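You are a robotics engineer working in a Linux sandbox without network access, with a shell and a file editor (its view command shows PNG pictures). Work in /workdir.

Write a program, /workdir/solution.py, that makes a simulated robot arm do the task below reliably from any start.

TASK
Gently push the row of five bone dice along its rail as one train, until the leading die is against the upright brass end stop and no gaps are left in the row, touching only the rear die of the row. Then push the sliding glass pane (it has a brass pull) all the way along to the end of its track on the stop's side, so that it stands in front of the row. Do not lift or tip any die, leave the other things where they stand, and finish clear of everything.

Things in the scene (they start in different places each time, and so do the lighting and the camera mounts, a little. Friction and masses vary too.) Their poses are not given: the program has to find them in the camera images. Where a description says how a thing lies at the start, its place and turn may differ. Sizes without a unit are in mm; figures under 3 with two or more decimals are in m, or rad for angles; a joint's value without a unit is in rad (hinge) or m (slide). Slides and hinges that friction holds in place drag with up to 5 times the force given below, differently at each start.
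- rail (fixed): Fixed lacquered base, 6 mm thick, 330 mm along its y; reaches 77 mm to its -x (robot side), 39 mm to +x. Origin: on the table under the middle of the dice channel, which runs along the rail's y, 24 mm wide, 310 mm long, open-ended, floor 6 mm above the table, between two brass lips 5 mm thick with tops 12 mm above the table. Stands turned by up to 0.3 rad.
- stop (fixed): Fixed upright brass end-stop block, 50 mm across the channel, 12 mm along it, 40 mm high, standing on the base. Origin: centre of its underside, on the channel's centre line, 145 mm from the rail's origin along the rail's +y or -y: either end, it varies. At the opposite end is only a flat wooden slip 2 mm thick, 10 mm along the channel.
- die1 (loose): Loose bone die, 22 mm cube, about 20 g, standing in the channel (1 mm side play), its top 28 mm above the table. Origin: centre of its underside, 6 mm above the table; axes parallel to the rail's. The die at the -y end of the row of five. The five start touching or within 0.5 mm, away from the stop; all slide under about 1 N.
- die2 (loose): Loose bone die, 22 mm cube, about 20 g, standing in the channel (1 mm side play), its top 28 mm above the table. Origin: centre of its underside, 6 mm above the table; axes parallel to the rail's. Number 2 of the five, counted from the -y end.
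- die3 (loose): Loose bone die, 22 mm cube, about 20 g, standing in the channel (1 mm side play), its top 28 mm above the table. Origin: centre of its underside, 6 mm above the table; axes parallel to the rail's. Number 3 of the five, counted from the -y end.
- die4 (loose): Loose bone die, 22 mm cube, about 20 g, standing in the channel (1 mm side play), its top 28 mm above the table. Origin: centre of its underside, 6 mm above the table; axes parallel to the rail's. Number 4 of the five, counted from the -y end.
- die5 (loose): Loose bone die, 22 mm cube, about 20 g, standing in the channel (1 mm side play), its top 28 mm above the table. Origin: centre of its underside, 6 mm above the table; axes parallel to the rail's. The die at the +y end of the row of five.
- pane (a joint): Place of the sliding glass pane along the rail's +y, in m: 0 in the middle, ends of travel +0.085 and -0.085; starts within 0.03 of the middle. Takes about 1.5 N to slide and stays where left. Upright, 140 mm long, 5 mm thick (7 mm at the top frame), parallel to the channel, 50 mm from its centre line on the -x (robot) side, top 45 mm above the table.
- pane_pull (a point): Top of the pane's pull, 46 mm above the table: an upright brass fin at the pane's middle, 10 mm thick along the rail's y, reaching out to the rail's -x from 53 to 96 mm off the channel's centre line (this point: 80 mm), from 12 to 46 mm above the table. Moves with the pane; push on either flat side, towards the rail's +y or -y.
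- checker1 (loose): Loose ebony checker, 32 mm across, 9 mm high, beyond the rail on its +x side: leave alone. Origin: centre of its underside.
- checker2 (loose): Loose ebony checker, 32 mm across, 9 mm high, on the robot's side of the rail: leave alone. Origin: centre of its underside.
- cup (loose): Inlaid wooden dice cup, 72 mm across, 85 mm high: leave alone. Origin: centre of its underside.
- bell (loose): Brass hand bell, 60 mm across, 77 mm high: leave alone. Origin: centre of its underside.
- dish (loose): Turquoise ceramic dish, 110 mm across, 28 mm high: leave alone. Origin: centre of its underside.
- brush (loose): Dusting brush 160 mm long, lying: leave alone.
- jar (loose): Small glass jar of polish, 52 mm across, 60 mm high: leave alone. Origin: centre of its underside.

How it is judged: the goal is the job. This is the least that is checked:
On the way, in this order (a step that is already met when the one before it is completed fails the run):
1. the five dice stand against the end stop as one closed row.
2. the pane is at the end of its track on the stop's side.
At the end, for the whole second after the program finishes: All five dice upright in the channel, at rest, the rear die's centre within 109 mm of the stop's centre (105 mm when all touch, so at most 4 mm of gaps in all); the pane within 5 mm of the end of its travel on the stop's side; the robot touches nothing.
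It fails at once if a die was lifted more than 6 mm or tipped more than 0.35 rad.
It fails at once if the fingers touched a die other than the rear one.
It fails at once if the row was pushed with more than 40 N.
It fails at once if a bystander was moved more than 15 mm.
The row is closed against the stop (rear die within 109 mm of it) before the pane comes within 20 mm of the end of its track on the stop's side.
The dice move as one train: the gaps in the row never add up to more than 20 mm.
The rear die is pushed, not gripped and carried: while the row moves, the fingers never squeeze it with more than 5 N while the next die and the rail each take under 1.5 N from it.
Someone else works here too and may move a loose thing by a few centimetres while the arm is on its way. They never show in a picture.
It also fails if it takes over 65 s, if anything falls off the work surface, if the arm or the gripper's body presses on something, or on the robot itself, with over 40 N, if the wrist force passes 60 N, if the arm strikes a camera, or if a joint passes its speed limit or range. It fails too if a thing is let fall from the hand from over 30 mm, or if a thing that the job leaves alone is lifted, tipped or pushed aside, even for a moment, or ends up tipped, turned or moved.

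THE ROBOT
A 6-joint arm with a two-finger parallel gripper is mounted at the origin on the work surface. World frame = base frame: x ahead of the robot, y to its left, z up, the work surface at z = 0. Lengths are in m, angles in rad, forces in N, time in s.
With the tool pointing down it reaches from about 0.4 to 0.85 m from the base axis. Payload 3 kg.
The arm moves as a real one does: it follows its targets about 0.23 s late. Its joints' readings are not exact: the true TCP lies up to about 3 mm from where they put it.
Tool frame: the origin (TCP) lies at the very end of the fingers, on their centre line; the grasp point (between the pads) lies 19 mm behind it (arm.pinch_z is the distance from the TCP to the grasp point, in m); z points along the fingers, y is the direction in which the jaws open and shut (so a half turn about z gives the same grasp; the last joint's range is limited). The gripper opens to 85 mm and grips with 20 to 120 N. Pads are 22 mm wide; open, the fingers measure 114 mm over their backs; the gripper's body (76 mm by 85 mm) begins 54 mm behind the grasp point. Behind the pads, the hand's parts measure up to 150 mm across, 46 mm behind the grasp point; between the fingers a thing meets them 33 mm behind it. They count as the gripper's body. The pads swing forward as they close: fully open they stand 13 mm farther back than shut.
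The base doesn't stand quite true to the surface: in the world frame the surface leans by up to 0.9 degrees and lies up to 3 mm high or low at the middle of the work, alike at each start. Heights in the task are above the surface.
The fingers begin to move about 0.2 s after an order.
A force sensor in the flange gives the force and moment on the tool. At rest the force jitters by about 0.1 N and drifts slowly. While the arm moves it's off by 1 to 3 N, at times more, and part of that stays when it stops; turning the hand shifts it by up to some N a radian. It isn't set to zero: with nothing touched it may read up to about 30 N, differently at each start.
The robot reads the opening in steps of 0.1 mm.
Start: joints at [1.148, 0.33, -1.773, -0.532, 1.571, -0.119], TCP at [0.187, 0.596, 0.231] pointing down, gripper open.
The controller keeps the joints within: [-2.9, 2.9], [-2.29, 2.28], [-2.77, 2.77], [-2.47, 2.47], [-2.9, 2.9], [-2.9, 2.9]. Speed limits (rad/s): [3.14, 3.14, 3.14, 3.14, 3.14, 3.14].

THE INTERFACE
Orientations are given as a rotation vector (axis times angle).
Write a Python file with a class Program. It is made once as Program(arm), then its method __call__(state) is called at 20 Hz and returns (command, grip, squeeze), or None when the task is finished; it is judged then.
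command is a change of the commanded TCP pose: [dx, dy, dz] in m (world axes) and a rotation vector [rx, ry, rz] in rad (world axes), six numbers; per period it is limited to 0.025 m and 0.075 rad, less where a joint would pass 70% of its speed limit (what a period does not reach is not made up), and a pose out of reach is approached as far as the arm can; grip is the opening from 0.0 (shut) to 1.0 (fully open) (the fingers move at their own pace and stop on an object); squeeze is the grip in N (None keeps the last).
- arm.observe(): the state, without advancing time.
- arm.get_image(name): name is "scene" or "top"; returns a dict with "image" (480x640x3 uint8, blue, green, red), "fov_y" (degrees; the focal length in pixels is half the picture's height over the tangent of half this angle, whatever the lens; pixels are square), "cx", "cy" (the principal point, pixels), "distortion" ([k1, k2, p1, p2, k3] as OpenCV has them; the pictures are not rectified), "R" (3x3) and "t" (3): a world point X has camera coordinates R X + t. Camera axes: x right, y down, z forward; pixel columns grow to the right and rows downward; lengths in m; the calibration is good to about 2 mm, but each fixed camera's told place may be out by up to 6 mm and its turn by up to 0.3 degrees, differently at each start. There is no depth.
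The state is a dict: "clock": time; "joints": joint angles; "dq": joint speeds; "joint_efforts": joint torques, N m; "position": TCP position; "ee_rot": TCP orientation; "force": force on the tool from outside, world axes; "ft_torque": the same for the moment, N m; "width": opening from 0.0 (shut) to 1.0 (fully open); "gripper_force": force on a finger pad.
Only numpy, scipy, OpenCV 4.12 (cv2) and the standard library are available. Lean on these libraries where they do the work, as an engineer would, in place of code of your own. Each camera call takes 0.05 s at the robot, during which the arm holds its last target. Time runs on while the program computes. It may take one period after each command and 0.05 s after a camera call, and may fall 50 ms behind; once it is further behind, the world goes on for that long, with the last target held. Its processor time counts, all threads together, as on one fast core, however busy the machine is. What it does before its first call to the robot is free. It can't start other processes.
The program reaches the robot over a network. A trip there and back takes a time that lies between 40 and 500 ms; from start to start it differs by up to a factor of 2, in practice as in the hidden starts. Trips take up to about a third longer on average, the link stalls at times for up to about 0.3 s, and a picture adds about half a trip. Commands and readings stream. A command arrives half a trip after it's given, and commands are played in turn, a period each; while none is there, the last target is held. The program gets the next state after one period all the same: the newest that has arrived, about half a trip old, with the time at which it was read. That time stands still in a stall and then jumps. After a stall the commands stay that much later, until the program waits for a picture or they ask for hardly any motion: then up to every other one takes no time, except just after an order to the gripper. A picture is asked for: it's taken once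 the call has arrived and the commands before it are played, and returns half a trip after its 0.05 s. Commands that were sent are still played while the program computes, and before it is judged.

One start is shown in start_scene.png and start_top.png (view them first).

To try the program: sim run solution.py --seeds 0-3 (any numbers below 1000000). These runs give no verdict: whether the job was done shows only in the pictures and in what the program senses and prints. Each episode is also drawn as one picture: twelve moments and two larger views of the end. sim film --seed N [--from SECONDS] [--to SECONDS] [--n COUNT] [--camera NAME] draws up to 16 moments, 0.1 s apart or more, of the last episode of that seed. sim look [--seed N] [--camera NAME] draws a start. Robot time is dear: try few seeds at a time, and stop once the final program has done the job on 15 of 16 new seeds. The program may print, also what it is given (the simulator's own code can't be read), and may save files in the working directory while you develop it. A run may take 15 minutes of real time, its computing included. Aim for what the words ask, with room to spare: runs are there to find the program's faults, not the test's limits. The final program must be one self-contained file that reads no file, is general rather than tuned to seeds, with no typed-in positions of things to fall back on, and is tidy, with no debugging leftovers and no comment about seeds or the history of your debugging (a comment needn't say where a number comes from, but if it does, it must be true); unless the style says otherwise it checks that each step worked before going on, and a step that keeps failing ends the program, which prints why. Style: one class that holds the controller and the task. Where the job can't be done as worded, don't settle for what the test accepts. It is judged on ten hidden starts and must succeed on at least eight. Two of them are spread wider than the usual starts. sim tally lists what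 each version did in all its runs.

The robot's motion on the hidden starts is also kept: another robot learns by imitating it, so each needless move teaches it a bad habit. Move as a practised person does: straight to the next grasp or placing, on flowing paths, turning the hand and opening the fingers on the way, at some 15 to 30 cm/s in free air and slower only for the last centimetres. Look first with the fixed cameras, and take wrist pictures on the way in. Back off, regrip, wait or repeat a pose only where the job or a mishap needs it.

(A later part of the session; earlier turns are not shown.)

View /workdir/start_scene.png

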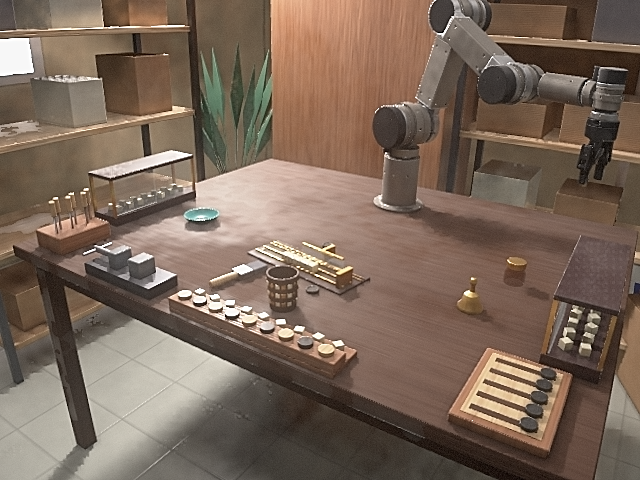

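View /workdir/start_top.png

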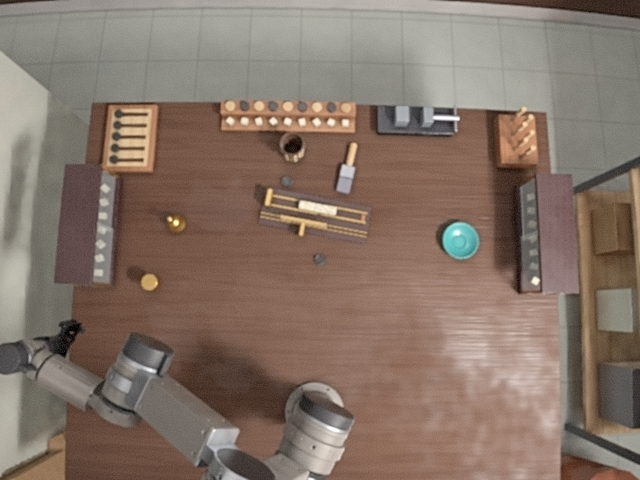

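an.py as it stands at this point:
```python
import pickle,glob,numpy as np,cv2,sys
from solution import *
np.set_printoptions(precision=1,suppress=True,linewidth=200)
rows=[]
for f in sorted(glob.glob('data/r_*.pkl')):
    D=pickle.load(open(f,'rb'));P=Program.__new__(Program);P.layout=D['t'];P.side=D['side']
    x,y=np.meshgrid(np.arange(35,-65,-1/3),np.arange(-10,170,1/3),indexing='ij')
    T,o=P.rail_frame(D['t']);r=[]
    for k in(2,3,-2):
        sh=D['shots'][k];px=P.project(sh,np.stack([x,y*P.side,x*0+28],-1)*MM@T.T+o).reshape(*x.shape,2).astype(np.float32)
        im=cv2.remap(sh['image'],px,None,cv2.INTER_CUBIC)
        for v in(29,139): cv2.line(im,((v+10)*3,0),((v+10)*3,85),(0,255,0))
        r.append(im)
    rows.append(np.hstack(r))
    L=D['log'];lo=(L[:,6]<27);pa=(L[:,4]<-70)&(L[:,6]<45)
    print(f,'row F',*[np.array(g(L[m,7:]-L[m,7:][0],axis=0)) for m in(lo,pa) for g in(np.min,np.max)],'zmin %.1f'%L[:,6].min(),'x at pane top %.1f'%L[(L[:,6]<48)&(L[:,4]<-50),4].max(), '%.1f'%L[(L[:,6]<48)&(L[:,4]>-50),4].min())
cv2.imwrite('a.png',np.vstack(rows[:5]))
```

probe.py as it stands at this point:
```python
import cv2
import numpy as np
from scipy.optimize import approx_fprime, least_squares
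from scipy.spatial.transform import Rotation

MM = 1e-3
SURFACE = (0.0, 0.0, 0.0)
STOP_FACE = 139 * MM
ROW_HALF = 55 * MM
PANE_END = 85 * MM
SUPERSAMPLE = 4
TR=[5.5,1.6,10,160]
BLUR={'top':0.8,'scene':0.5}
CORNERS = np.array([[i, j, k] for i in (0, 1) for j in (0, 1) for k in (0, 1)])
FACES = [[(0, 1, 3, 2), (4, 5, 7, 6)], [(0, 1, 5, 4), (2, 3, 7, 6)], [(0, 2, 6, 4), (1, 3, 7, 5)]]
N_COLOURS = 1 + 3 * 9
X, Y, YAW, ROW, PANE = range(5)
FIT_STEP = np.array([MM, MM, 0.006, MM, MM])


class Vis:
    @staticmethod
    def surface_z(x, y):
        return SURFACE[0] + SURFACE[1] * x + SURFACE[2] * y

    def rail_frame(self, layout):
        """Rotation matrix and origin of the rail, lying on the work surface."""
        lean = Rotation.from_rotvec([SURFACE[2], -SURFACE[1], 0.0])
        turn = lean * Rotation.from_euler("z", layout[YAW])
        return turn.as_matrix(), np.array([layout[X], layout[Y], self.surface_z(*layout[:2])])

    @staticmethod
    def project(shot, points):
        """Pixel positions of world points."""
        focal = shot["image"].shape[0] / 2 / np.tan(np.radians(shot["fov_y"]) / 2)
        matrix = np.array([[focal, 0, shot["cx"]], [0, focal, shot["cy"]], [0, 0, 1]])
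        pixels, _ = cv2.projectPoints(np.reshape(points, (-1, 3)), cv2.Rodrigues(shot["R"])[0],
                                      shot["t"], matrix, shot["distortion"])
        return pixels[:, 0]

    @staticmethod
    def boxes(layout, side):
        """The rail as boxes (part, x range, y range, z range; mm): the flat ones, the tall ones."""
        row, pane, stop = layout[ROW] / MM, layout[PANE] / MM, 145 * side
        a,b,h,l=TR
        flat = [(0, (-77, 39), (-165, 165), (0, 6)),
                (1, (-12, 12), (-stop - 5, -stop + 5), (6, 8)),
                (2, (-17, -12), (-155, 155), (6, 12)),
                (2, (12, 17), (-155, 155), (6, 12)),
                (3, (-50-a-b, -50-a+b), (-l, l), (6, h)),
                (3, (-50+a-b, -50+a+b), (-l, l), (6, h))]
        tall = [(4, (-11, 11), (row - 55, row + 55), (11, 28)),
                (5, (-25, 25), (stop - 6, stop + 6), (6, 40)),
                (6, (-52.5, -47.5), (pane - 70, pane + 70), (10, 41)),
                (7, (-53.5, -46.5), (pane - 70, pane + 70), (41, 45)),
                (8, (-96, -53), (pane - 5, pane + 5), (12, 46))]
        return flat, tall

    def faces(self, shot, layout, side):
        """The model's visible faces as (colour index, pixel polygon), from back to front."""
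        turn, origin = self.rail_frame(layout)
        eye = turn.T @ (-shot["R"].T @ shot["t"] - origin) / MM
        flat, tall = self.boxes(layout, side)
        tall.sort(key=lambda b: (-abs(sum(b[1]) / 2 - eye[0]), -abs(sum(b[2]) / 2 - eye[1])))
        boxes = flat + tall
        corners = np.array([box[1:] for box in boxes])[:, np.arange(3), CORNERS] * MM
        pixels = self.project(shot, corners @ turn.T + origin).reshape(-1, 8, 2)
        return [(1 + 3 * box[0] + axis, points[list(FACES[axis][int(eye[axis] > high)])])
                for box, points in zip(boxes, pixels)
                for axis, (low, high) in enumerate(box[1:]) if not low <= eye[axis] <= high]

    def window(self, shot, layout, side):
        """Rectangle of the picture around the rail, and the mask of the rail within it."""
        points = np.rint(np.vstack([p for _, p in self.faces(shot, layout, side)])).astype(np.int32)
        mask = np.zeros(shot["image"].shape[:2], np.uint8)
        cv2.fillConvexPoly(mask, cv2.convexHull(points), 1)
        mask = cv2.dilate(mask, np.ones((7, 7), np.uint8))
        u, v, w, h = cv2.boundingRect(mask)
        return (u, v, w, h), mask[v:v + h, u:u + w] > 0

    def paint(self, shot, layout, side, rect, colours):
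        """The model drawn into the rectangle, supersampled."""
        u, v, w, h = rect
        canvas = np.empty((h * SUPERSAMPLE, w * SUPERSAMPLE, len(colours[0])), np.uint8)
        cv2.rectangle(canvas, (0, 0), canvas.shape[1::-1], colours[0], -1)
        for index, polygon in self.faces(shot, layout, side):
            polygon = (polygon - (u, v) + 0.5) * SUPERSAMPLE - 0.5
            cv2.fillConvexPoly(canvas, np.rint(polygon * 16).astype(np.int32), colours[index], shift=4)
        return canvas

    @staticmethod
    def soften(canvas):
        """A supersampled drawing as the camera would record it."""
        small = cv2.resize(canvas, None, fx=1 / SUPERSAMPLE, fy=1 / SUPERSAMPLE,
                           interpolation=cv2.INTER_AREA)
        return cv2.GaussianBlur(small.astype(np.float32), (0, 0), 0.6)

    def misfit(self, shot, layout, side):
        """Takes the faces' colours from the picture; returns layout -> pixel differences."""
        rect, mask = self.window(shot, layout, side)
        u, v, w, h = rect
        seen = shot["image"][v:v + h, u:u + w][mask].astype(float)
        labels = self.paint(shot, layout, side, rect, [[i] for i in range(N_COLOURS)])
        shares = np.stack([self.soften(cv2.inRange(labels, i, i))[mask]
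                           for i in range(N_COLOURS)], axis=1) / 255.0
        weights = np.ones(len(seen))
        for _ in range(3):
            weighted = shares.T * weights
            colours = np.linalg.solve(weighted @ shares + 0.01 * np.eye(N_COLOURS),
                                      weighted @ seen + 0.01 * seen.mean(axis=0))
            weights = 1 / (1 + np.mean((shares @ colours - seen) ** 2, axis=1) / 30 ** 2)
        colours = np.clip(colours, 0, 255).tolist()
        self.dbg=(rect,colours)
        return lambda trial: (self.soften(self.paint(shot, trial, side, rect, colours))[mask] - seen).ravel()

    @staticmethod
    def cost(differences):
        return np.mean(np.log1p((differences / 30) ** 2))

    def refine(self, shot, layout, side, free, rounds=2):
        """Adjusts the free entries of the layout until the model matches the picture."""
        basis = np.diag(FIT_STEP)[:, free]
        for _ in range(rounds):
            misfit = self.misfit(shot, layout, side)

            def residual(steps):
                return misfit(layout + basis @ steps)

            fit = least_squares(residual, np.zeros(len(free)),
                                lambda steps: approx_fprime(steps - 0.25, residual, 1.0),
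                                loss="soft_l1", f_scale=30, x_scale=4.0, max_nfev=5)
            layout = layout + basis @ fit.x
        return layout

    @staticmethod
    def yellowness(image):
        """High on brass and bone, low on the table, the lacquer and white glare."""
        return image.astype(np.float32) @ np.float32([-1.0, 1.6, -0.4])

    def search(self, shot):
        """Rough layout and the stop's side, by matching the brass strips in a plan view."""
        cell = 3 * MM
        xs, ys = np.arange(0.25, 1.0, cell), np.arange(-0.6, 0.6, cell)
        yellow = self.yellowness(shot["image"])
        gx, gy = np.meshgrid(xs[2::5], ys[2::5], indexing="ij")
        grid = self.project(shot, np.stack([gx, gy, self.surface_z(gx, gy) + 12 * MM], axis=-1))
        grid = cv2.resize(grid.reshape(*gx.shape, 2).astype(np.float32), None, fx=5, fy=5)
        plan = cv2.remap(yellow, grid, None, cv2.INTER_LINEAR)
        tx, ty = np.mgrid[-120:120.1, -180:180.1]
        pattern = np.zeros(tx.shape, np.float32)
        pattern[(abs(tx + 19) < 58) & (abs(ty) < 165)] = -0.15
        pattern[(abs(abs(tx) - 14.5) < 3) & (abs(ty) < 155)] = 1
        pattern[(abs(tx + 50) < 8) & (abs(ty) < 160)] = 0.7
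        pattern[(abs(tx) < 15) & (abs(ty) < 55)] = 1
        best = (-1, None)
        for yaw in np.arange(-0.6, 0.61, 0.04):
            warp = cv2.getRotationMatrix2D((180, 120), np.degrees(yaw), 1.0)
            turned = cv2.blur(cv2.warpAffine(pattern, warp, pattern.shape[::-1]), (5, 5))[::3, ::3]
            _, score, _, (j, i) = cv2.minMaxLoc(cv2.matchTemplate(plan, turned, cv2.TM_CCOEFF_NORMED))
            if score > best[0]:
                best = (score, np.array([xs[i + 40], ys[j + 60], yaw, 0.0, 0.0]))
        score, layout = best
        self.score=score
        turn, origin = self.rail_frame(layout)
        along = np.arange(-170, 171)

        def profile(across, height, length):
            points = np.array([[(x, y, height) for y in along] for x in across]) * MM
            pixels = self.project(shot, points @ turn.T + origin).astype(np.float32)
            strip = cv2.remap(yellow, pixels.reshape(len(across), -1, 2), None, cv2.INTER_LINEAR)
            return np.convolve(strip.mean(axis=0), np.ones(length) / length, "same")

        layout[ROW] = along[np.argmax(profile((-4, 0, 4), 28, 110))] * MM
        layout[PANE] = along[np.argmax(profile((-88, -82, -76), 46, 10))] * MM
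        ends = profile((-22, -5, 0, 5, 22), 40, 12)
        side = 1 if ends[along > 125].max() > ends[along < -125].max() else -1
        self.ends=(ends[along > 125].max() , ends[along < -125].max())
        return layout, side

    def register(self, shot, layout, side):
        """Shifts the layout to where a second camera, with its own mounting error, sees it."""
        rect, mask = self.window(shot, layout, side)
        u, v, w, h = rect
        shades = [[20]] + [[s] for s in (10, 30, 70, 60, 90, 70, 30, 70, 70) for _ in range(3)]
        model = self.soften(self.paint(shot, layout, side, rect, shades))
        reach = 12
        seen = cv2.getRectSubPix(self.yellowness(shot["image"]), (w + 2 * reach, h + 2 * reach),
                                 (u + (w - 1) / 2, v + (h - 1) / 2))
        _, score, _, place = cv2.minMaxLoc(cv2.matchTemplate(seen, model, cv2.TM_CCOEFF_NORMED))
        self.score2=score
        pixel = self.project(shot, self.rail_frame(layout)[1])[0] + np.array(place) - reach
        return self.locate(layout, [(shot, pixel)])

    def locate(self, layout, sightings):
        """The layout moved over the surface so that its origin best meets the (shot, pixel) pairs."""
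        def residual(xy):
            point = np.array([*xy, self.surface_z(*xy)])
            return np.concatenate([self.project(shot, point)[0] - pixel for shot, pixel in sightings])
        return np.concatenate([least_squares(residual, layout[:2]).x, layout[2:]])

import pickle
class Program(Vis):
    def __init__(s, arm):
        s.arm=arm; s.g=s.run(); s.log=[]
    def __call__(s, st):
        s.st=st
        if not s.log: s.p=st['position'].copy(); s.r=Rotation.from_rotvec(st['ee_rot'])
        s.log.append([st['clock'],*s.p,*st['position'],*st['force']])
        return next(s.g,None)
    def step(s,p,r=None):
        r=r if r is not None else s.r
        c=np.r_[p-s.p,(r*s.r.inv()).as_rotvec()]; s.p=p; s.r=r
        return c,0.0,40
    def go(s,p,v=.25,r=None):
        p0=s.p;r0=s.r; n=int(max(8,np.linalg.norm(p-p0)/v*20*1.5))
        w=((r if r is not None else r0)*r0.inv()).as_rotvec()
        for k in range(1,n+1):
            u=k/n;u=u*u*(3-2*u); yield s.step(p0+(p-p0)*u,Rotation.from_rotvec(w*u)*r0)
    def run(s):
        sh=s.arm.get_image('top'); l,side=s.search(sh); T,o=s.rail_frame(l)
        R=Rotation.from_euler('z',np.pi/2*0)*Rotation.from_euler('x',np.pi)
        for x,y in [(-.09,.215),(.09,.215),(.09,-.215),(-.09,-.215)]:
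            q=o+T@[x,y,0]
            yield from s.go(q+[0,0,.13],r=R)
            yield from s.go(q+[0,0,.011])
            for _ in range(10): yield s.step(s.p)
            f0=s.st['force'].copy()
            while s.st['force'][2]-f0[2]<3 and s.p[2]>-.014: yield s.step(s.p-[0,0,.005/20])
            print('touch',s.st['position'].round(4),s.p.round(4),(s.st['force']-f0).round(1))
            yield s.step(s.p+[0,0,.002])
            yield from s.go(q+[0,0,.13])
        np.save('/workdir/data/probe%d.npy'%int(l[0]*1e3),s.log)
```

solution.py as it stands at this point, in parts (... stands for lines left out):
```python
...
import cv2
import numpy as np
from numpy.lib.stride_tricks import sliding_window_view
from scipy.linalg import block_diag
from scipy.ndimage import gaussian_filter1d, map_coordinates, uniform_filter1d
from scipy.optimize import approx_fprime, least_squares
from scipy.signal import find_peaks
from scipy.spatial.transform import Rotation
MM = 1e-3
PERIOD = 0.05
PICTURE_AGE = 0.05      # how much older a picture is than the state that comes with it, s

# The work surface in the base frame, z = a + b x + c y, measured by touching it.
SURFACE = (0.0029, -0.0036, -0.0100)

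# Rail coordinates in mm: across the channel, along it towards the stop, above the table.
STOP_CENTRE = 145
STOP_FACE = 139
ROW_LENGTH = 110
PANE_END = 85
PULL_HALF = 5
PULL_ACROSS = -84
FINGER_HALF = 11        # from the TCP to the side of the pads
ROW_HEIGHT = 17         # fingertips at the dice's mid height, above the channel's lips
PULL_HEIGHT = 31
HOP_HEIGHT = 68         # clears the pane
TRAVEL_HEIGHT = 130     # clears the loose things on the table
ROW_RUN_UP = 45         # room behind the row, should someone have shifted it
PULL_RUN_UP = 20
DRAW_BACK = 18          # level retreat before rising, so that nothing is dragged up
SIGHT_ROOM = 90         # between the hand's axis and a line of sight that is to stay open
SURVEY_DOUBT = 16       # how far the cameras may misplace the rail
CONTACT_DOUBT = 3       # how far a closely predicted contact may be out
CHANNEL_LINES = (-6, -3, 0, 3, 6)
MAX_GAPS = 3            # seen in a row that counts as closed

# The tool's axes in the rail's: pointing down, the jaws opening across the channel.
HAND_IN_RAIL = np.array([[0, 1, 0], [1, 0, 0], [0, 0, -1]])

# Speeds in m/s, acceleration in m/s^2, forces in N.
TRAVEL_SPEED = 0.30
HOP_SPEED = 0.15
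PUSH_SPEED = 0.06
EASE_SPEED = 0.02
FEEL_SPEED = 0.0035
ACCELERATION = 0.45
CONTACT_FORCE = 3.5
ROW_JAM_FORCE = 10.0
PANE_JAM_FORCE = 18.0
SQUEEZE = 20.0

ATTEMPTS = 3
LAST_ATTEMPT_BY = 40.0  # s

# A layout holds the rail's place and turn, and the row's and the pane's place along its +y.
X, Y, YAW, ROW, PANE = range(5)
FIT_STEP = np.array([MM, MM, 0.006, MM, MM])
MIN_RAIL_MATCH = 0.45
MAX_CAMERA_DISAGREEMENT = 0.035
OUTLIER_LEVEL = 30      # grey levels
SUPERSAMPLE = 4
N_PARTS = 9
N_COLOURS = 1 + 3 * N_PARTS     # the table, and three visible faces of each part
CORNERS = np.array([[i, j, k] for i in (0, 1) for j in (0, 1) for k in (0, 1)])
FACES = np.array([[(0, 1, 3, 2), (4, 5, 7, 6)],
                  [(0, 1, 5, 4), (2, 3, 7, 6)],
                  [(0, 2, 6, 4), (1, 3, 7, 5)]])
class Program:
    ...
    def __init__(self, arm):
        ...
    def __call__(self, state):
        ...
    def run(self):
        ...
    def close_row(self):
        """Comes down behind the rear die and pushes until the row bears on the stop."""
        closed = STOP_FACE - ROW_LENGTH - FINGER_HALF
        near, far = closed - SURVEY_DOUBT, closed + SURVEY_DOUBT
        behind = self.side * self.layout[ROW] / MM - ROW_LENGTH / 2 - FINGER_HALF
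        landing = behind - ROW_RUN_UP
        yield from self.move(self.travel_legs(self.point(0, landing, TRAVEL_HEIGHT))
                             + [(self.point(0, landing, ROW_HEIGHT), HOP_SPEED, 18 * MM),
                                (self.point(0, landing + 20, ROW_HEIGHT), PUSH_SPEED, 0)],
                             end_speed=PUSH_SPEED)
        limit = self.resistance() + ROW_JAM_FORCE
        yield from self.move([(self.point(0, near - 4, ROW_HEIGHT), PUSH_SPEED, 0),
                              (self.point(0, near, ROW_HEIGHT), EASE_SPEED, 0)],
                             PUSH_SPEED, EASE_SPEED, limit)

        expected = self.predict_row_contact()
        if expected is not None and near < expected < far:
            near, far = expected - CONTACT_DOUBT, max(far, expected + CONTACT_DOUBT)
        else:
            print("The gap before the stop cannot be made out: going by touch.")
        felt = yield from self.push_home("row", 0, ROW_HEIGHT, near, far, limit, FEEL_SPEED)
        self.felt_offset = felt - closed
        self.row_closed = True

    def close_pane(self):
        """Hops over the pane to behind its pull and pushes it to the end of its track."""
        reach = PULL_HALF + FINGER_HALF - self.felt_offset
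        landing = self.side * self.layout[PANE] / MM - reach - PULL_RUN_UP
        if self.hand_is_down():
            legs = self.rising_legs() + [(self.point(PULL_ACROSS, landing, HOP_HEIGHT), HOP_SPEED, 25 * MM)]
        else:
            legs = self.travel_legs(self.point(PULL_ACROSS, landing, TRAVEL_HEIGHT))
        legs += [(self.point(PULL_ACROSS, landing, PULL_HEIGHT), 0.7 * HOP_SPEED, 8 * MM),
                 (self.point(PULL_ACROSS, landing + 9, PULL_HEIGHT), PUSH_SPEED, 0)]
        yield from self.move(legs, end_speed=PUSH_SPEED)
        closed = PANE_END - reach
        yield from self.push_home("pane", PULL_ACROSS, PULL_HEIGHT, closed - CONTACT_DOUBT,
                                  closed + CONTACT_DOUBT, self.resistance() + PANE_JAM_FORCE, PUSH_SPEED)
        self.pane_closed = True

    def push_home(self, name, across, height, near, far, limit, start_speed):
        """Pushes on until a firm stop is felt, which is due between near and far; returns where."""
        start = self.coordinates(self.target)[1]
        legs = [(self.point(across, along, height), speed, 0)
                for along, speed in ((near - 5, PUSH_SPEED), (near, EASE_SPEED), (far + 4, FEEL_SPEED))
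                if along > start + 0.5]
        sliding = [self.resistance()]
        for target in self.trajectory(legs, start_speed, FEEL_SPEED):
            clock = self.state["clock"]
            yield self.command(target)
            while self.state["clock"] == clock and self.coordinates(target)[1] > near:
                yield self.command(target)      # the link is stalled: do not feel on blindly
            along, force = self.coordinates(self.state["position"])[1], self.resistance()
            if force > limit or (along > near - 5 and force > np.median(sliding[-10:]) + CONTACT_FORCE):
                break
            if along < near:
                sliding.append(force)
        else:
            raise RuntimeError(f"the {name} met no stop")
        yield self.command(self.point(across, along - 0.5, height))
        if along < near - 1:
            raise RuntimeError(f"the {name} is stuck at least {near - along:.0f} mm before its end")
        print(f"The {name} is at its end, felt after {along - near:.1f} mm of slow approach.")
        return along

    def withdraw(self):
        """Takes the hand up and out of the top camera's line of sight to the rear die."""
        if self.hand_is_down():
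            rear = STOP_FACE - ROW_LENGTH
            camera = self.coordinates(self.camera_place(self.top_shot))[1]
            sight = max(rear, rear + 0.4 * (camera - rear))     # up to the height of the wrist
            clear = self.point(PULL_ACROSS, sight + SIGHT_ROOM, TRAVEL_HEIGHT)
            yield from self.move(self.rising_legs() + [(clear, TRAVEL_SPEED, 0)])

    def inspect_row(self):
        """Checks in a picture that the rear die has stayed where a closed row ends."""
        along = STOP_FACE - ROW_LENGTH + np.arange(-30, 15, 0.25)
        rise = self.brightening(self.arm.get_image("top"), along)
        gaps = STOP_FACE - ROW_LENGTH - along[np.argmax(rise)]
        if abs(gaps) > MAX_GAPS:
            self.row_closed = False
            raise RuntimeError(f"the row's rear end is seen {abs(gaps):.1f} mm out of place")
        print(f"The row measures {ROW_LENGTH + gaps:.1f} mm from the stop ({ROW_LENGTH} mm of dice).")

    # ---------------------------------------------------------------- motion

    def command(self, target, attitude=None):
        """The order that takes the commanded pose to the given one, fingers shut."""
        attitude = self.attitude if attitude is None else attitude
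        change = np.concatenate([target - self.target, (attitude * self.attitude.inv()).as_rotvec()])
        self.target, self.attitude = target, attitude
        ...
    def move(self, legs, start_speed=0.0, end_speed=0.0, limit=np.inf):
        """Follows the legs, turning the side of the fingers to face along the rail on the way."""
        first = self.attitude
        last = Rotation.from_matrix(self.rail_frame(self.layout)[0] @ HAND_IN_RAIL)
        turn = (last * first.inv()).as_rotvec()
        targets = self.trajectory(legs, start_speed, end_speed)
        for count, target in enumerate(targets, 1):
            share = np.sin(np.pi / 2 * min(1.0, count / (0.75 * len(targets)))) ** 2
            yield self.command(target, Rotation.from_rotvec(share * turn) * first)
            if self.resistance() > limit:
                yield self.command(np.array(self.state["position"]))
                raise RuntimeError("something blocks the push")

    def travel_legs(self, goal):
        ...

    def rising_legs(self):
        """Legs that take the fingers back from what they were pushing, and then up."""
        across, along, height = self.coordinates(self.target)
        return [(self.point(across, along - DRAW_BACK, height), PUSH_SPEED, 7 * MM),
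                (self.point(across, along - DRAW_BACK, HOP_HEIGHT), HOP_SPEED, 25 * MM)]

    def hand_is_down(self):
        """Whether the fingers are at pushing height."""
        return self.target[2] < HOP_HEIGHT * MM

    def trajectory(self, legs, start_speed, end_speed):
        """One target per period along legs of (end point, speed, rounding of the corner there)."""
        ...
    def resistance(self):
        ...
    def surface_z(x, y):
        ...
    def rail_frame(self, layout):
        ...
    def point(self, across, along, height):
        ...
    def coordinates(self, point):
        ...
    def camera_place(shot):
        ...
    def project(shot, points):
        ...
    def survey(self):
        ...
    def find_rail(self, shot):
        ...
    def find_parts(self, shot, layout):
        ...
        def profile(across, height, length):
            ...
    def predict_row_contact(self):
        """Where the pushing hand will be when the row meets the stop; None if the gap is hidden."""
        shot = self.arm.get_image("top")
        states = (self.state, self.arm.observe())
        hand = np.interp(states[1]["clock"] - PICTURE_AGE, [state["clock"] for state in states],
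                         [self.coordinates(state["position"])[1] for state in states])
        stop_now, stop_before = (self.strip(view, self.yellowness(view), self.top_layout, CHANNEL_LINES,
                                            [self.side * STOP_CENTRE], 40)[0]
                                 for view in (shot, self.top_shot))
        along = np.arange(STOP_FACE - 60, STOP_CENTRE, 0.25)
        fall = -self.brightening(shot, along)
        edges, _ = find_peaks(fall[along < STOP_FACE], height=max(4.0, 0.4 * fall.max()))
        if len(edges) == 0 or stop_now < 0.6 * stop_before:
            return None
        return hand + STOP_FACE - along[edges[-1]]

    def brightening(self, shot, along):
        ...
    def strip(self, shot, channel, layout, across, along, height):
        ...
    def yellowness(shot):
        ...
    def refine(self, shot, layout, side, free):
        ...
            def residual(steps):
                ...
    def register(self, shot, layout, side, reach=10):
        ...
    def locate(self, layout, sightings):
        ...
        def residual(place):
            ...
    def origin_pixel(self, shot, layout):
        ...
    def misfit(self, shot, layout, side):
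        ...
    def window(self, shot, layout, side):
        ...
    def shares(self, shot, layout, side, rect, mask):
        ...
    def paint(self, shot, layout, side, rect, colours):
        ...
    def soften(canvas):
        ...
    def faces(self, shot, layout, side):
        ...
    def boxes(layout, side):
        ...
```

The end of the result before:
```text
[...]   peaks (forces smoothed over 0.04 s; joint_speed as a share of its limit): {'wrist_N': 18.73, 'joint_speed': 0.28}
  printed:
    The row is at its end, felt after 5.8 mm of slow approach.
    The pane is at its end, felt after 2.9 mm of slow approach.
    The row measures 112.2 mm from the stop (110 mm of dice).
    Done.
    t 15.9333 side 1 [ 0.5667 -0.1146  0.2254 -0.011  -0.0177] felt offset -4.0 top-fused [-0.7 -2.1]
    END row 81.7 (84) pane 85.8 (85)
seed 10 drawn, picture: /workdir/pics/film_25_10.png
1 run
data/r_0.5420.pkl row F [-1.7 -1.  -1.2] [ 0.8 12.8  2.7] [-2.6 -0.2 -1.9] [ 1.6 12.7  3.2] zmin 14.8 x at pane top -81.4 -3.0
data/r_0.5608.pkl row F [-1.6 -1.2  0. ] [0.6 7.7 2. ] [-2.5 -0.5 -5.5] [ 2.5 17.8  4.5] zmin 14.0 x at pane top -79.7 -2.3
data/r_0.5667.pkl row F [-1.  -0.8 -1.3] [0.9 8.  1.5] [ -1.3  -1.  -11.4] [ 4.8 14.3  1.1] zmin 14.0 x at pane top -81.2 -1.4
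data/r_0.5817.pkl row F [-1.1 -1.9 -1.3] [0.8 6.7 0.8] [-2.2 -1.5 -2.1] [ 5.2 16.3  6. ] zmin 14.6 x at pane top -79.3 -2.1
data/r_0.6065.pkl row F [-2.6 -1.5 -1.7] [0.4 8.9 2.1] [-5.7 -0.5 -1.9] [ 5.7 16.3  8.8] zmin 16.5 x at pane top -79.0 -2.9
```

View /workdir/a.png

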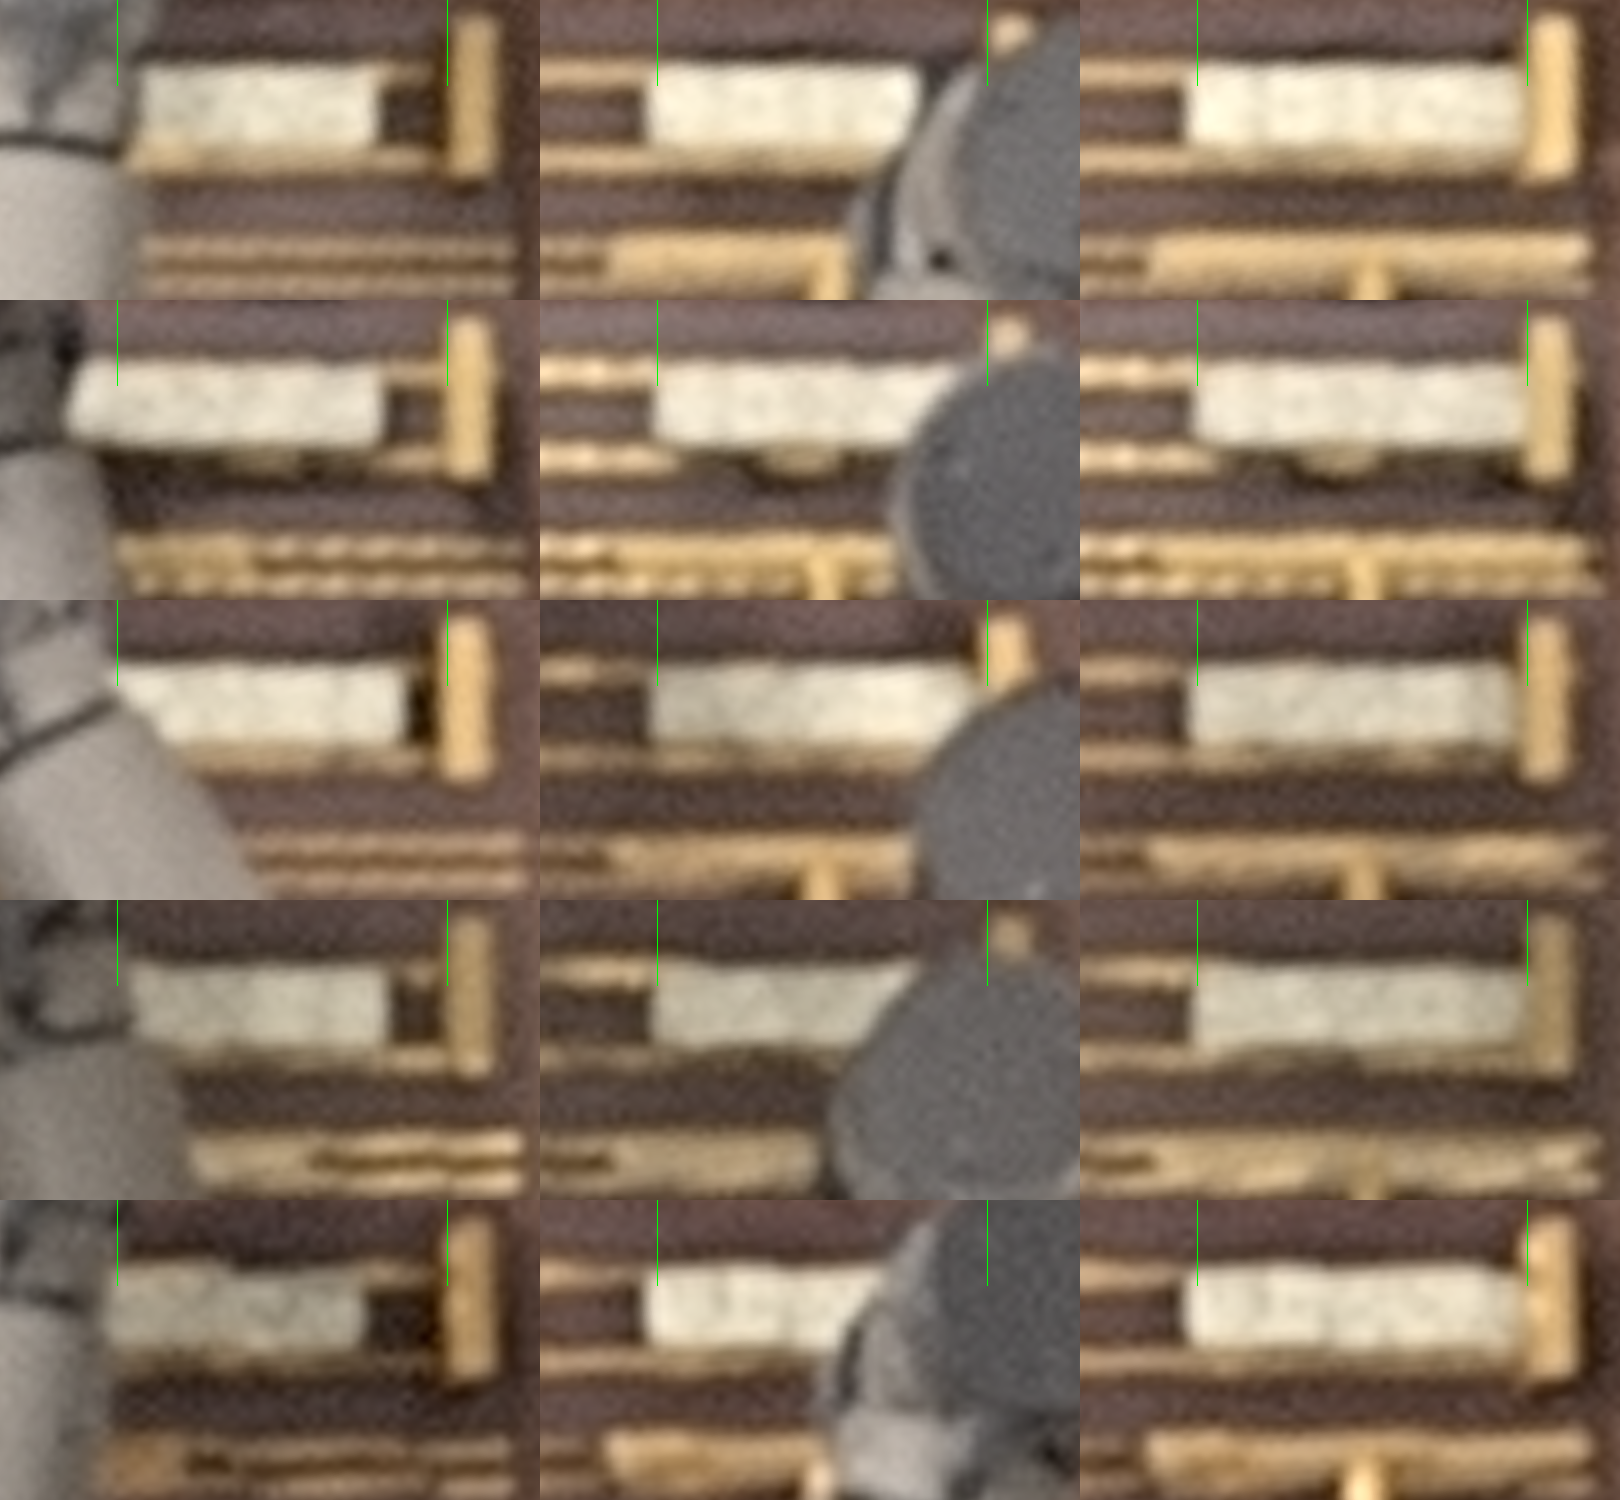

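```bash
cd /workdir; cat > an2.py <<'E'
import pickle,glob,numpy as np
from solution import *
from scipy.ndimage import grey_closing
np.set_printoptions(precision=1,suppress=True,linewidth=200)
for f in sorted(glob.glob('old/r_*.pkl'))+sorted(glob.glob('data/r_*.pkl')):
    D=pickle.load(open(f,'rb'));P=Program.__new__(Program);P.layout=P.top_layout=D['t'];P.side=D['side']
    sh=D['shots'][-2];cam=P.coordinates(P.camera_place(sh))
    a=29+np.arange(-30,15,.25);g=29-a[np.argmax(P.brightening(sh,a))]
    face=max(0,22*(29-cam[1])/cam[2])
    a=np.arange(-100,110,.25);b=P.brightening(D['shots'][0],a);r0,r1=a[b.argmax()],a[b.argmin()]
    f0=max(0,22*(r0-cam[1])/cam[2])+max(0,22*(cam[1]-r1)/cam[2])
    a=np.arange(32,146,.5);s=P.strip(sh,sh['image'][:,:,1],D['t'],CHANNEL_LINES,P.side*a,28);dip=1-s/grey_closing(s,25)
    print(f,'gap %.1f face %.1f | start len %.1f face %.1f | dips'%(g,face,r1-r0,f0),[int(100*dip[abs(a-c)<5].max()) for c in(50,73,95,117,139)])
    if 'data' in f:
        L=D['log'][:170];m=L[:,6]<24;print('    z',L[m,6][::4])
E
python3 an2.py
```

```text
old/r_0.4841.pkl gap 5.2 face 0.0 | start len 114.8 face 0.9 | dips [16, 2, 0, 0, 1]
old/r_0.5201.pkl gap 3.5 face 1.2 | start len 114.8 face 0.0 | dips [5, 1, 2, 0, 12]
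old/r_0.5420.pkl gap 7.8 face 1.6 | start len 116.2 face 0.0 | dips [19, 3, 3, 0, 12]
old/r_0.6065.pkl gap 6.8 face 1.4 | start len 116.2 face 0.4 | dips [18, 3, 0, 0, 7]
data/r_0.5420.pkl gap 3.8 face 1.6 | start len 116.2 face 0.0 | dips [5, 3, 3, 0, 12]
    z [22.8 19.5 17.7 16.3 15.  16.  17.1 17.4 17.5 17.6 17.6 17.6 17.6 17.6 17.6 17.6 17.6 17.6 17.6 17.6 17.6 17.6 17.6 19. ]
data/r_0.5608.pkl gap 1.2 face 0.0 | start len 114.8 face 1.4 | dips [2, 2, 2, 0, 1]
    z [22.4 18.4 14.7 15.3 16.8 17.4 17.6 17.6 17.6 17.6 17.6 17.6 17.6 17.6 17.6 17.6 17.6 17.6 17.6 17.7 17.7 17.7 21.6]
data/r_0.5667.pkl gap 2.8 face 0.0 | start len 115.8 face 1.9 | dips [2, 0, 2, 0, 14]
    z [22.7 18.2 15.8 15.8 17.  17.4 17.5 17.6 17.6 17.6 17.6 17.6 17.6 17.6 17.6 17.6 17.6 17.6 17.6 17.7]
data/r_0.5817.pkl gap 1.2 face 0.0 | start len 115.5 face 0.0 | dips [0, 1, 1, 0, 2]
    z [23.5 19.6 17.7 16.1 14.6 16.2 17.5 17.6 17.6 17.6 17.6 17.6 17.6 17.6 17.6 17.6 17.6 17.7 17.7 17.7]
data/r_0.6065.pkl gap 4.0 face 1.4 | start len 116.2 face 0.4 | dips [6, 4, 1, 0, 8]
    z [23.9 19.1 18.8 19.2 17.8 17.1 16.7 16.7 16.6 16.5 16.5 16.5 17.2 17.9 17.7 17.8 17.8 17.8 17.7 17.7 17.7 23. ]
```

```bash
cd /workdir; python3 - <<'E'
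s=open('solution.py').read()
def rep(a,b):
    global s
    assert s.count(a)==1,a
    s=s.replace(a,b)
i=s.index("        along = STOP_FACE - ROW_LENGTH + np.arange");j=s.index("    # ---------------------------------------------------------------- motion")
s=s[:i]+'''        shot = self.arm.get_image("top")
        along = ROW_REAR + np.arange(-30, 15, 0.25)
        edge = along[np.argmax(self.brightening(shot, along))]
        _, camera_along, camera_height = self.coordinates(self.camera_place(shot))
        rear_face = max(0.0, DIE * (ROW_REAR - camera_along) / camera_height)
        gaps = ROW_REAR - (edge + EDGE_BLEED + rear_face)
        if gaps > MAX_GAPS:
            self.row_closed = False
            raise RuntimeError(f"the row has {gaps:.1f} mm of gaps")
        if gaps < -MAX_GAPS:
            print("The row's rear end cannot be made out: it is confirmed by touch only.")
        else:
            print(f"The row is seen to reach {ROW_LENGTH + gaps:.1f} mm from the stop.")

'''+s[j:]
rep("ROW_LENGTH = 110\n","DIE = 22\nROW_LENGTH = 5 * DIE\nROW_REAR = STOP_FACE - ROW_LENGTH\n")
rep("closed = STOP_FACE - ROW_LENGTH - FINGER_HALF","closed = ROW_REAR - FINGER_HALF")
rep("            rear = STOP_FACE - ROW_LENGTH\n","")
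rep("max(rear, rear + 0.4 * (camera - rear)) ","ROW_REAR + 0.4 * max(0.0, camera - ROW_REAR)")
rep("return hand + STOP_FACE - along[edges[-1]]","return hand + STOP_FACE - (along[edges[-1]] - EDGE_BLEED)")
rep("MAX_GAPS = 3            #","EDGE_BLEED = 2          # how far the bright dice spread beyond their edges in a picture\nMAX_GAPS = 2.5          #")
rep("ROW_HEIGHT = 17         # fingertips at the","ROW_HEIGHT = 18.5       # fingertips near the")
rep("LAST_ATTEMPT_BY = 40.0","LAST_ATTEMPT_BY = 36.0")
open('solution.py','w').write(s)
p=open('probe.py').read()
p=p[:p.index('    def run(s)')]+'''    def run(s):
        R=Rotation.from_euler('z',np.pi/2+.4)*Rotation.from_euler('x',np.pi)
        for q in [(.45,.2,.15),(.36,0,.15),(.36,0,.04),(.32,0,.04),(.38,-.1,.15),(.38,-.38,.15)]:
            yield from s.go(np.array(q),r=R)
            for _ in range(12): yield s.step(s.p)
            print(q,s.st['position'].round(3),s.st['joints'].round(2))
'''
open('probe3.py','w').write(p)
E
sim run probe3.py --seeds 2; sim run solution.py --seeds 100-103
```

```text
seed 2: ran (12.79 s)
  peaks (forces smoothed over 0.04 s; joint_speed as a share of its limit): {'wrist_N': 1.32, 'joint_speed': 0.51}
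  printed:
    (0.45, 0.2, 0.15) [0.449 0.2   0.15 ] [ 0.27  0.19 -2.32 -0.94  1.57 -1.7 ]
    (0.36, 0, 0.15) [0.361 0.    0.151] [-0.21 -0.18 -2.69 -0.94  1.57 -2.18]
    (0.36, 0, 0.04) [ 0.372 -0.002  0.045] [-0.21  0.56 -2.77 -1.76  1.57 -2.17]
    (0.32, 0, 0.04) [ 0.367 -0.     0.043] [-0.2   0.54 -2.77 -1.71  1.57 -2.17]
    (0.38, -0.1, 0.15) [ 0.423 -0.097  0.15 ] [-0.39  0.04 -2.46 -0.9   1.56 -2.36]
    (0.38, -0.38, 0.15) [ 0.425 -0.379  0.153] [-0.85  0.35 -2.04 -0.81  1.55 -2.82]
seed 2 drawn, picture: /workdir/pics/film_26_2.png
1 run
seed 100: ran (15.12 s, 0.1 s of it while the program computed)
  peaks (forces smoothed over 0.04 s; joint_speed as a share of its limit): {'wrist_N': 13.69, 'joint_speed': 0.2}
  printed:
    The row is at its end, felt after 1.3 mm of slow approach.
    The pane is at its end, felt after 3.4 mm of slow approach.
    The row is seen to reach 110.4 mm from the stop.
    Done.
seed 101: ran (16.52 s, 0.12 s of it while the program computed)
  peaks (forces smoothed over 0.04 s; joint_speed as a share of its limit): {'wrist_N': 20.82, 'joint_speed': 0.25}
  printed:
    The row is at its end, felt after 3.6 mm of slow approach.
    The pane is at its end, felt after 3.2 mm of slow approach.
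    The row is seen to reach 110.5 mm from the stop.
    Done.
seed 102: ran (15.69 s, 0.12 s of it while the program computed)
  peaks (forces smoothed over 0.04 s; joint_speed as a share of its limit): {'wrist_N': 17.73, 'joint_speed': 0.26}
  printed:
    The row is at its end, felt after 1.4 mm of slow approach.
    The pane is at its end, felt after 3.5 mm of slow approach.
    The row is seen to reach 110.4 mm from the stop.
    Done.
seed 103: ran (14.35 s, 0.09 s of it while the program computed)
  peaks (forces smoothed over 0.04 s; joint_speed as a share of its limit): {'wrist_N': 17.7, 'joint_speed': 0.28}
  printed:
    The row is at its end, felt after 0.7 mm of slow approach.
    The pane is at its end, felt after 2.6 mm of slow approach.
    The row is seen to reach 108.1 mm from the stop.
    Done.
seed 100 drawn, picture: /workdir/pics/film_30_100.png
seed 101 drawn, picture: /workdir/pics/film_30_101.png
seed 102 drawn, picture: /workdir/pics/film_30_102.png
seed 103 drawn, picture: /workdir/pics/film_30_103.png
4 run
```

```bash
cd /workdir; python3 - <<'E'
s=open('solution.py').read()
def rep(a,b):
    global s
    assert s.count(a)==1,a
    s=s.replace(a,b)
rep("CONTACT_DOUBT = 3       # how far a closely predicted contact may be out","GAP_DOUBT = 4           # how far the gap seen before the stop may be out\nPANE_DOUBT = 2.5        # how far the pane's end may be out, once the stop has been felt")
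rep("expected - CONTACT_DOUBT, max(far, expected + CONTACT_DOUBT)","expected - GAP_DOUBT, max(far, expected + GAP_DOUBT)")
s=s.replace("CONTACT_DOUBT","PANE_DOUBT")
rep("along < near - 1:","along < near - 1.5:")
rep("[0, 0, -1]])\n","[0, 0, -1]])\nUPRIGHT_REACH = 0.39    # m; nearer to the base than this, the hand has to lean\nWRIST_LEVER = 0.22      # m of reach gained per radian of lean\nMAX_LEAN = 0.25\n")
rep("        self.row_closed = False\n        self.pane","        self.lean = 0.0             # of the hand about the rail's length, wrist away from the base\n        self.row_closed = False\n        self.pane")
rep("        landing = behind - ROW_RUN_UP\n","        landing = behind - ROW_RUN_UP\n        self.lean = self.lean_for(0, landing, far)\n")
rep(" - reach - PULL_RUN_UP\n"," - reach - PULL_RUN_UP\n        closed = PANE_END - reach\n        self.lean = self.lean_for(PULL_ACROSS, landing, closed)\n")
rep("end_speed=PUSH_SPEED)\n        closed = PANE_END - reach\n","end_speed=PUSH_SPEED)\n")
rep("last = Rotation.from_matrix(self.rail_frame(self.layout)[0] @ HAND_IN_RAIL)",'leaning = Rotation.from_euler("y", self.lean).as_matrix()\n        last = Rotation.from_matrix(self.rail_frame(self.layout)[0] @ leaning @ HAND_IN_RAIL)')
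rep("    def hand_is_down(",'''    def lean_for(self, across, start, end):
        """The lean of the hand that keeps a stroke along the rail within reach."""
        nearest = min(np.linalg.norm(self.point(across, along, 0)[:2]) for along in np.linspace(start, end, 7))
        return np.clip((UPRIGHT_REACH - nearest) / WRIST_LEVER, 0.0, MAX_LEAN)

    def hand_is_down(''')
open('solution.py','w').write(s)
p=open('probe3.py').read().replace("R=Rotation.from_euler('z'","R=Rotation.from_euler('y',.2)*Rotation.from_euler('z'").replace("(.36,0,.15),(.36,0,.04),(.32,0,.04),(.38,-.1,.15),(.38,-.38,.15)","(.346,0,.13),(.346,0,.07),(.346,0,.031)")
open('probe3.py','w').write(p)
E
sim run probe3.py --seeds 2; mkdir -p old2; mv data/r_* old2
sed 's/UPRIGHT_REACH = 0.39/UPRIGHT_REACH = 0.6/' solution.py | cat - devtail.py > dev.py; sim run dev.py --seeds 103; python3 an.py
```

View /workdir/pics/film_30_101.png

```text
seed 2: ran (8.77 s)
  peaks (forces smoothed over 0.04 s; joint_speed as a share of its limit): {'wrist_N': 1.0, 'joint_speed': 0.33}
  printed:
    (0.45, 0.2, 0.15) [0.45  0.2   0.151] [ 0.24  0.19 -2.12 -0.55  1.62 -1.73]
    (0.346, 0, 0.13) [0.346 0.001 0.131] [-0.19 -0.15 -2.56 -0.65  1.53 -2.16]
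    (0.346, 0, 0.07) [0.347 0.    0.072] [-0.19  0.13 -2.66 -1.02  1.53 -2.16]
    (0.346, 0, 0.031) [0.346 0.    0.032] [-0.19  0.37 -2.69 -1.29  1.53 -2.16]
seed 2 drawn, picture: /workdir/pics/film_31_2.png
1 run
seed 103: ran (18.57 s, 0.09 s of it while the program computed)
  peaks (forces smoothed over 0.04 s; joint_speed as a share of its limit): {'wrist_N': 21.93, 'joint_speed': 0.28}
  printed:
    The row is at its end, felt after 2.3 mm of slow approach.
    The pane is at its end, felt after 2.1 mm of slow approach.
    The row is seen to reach 108.6 mm from the stop.
    Done.
    t 13.1333 side -1 [ 0.5601 -0.163   0.2172 -0.0032 -0.019 ] felt offset 6.6 top-fused [-2. -6.]
    END row 84.5 (84) pane 83.8 (85)
seed 103 drawn, picture: /workdir/pics/film_32_103.png
1 run
data/r_0.5601.pkl row F [-1.2 -2.5 -1.6] [1.3 9.8 4.6] [-3.5  0.  -1.8] [ 3.4 17.  16. ] zmin 16.5 x at pane top -78.6 -2.3
```

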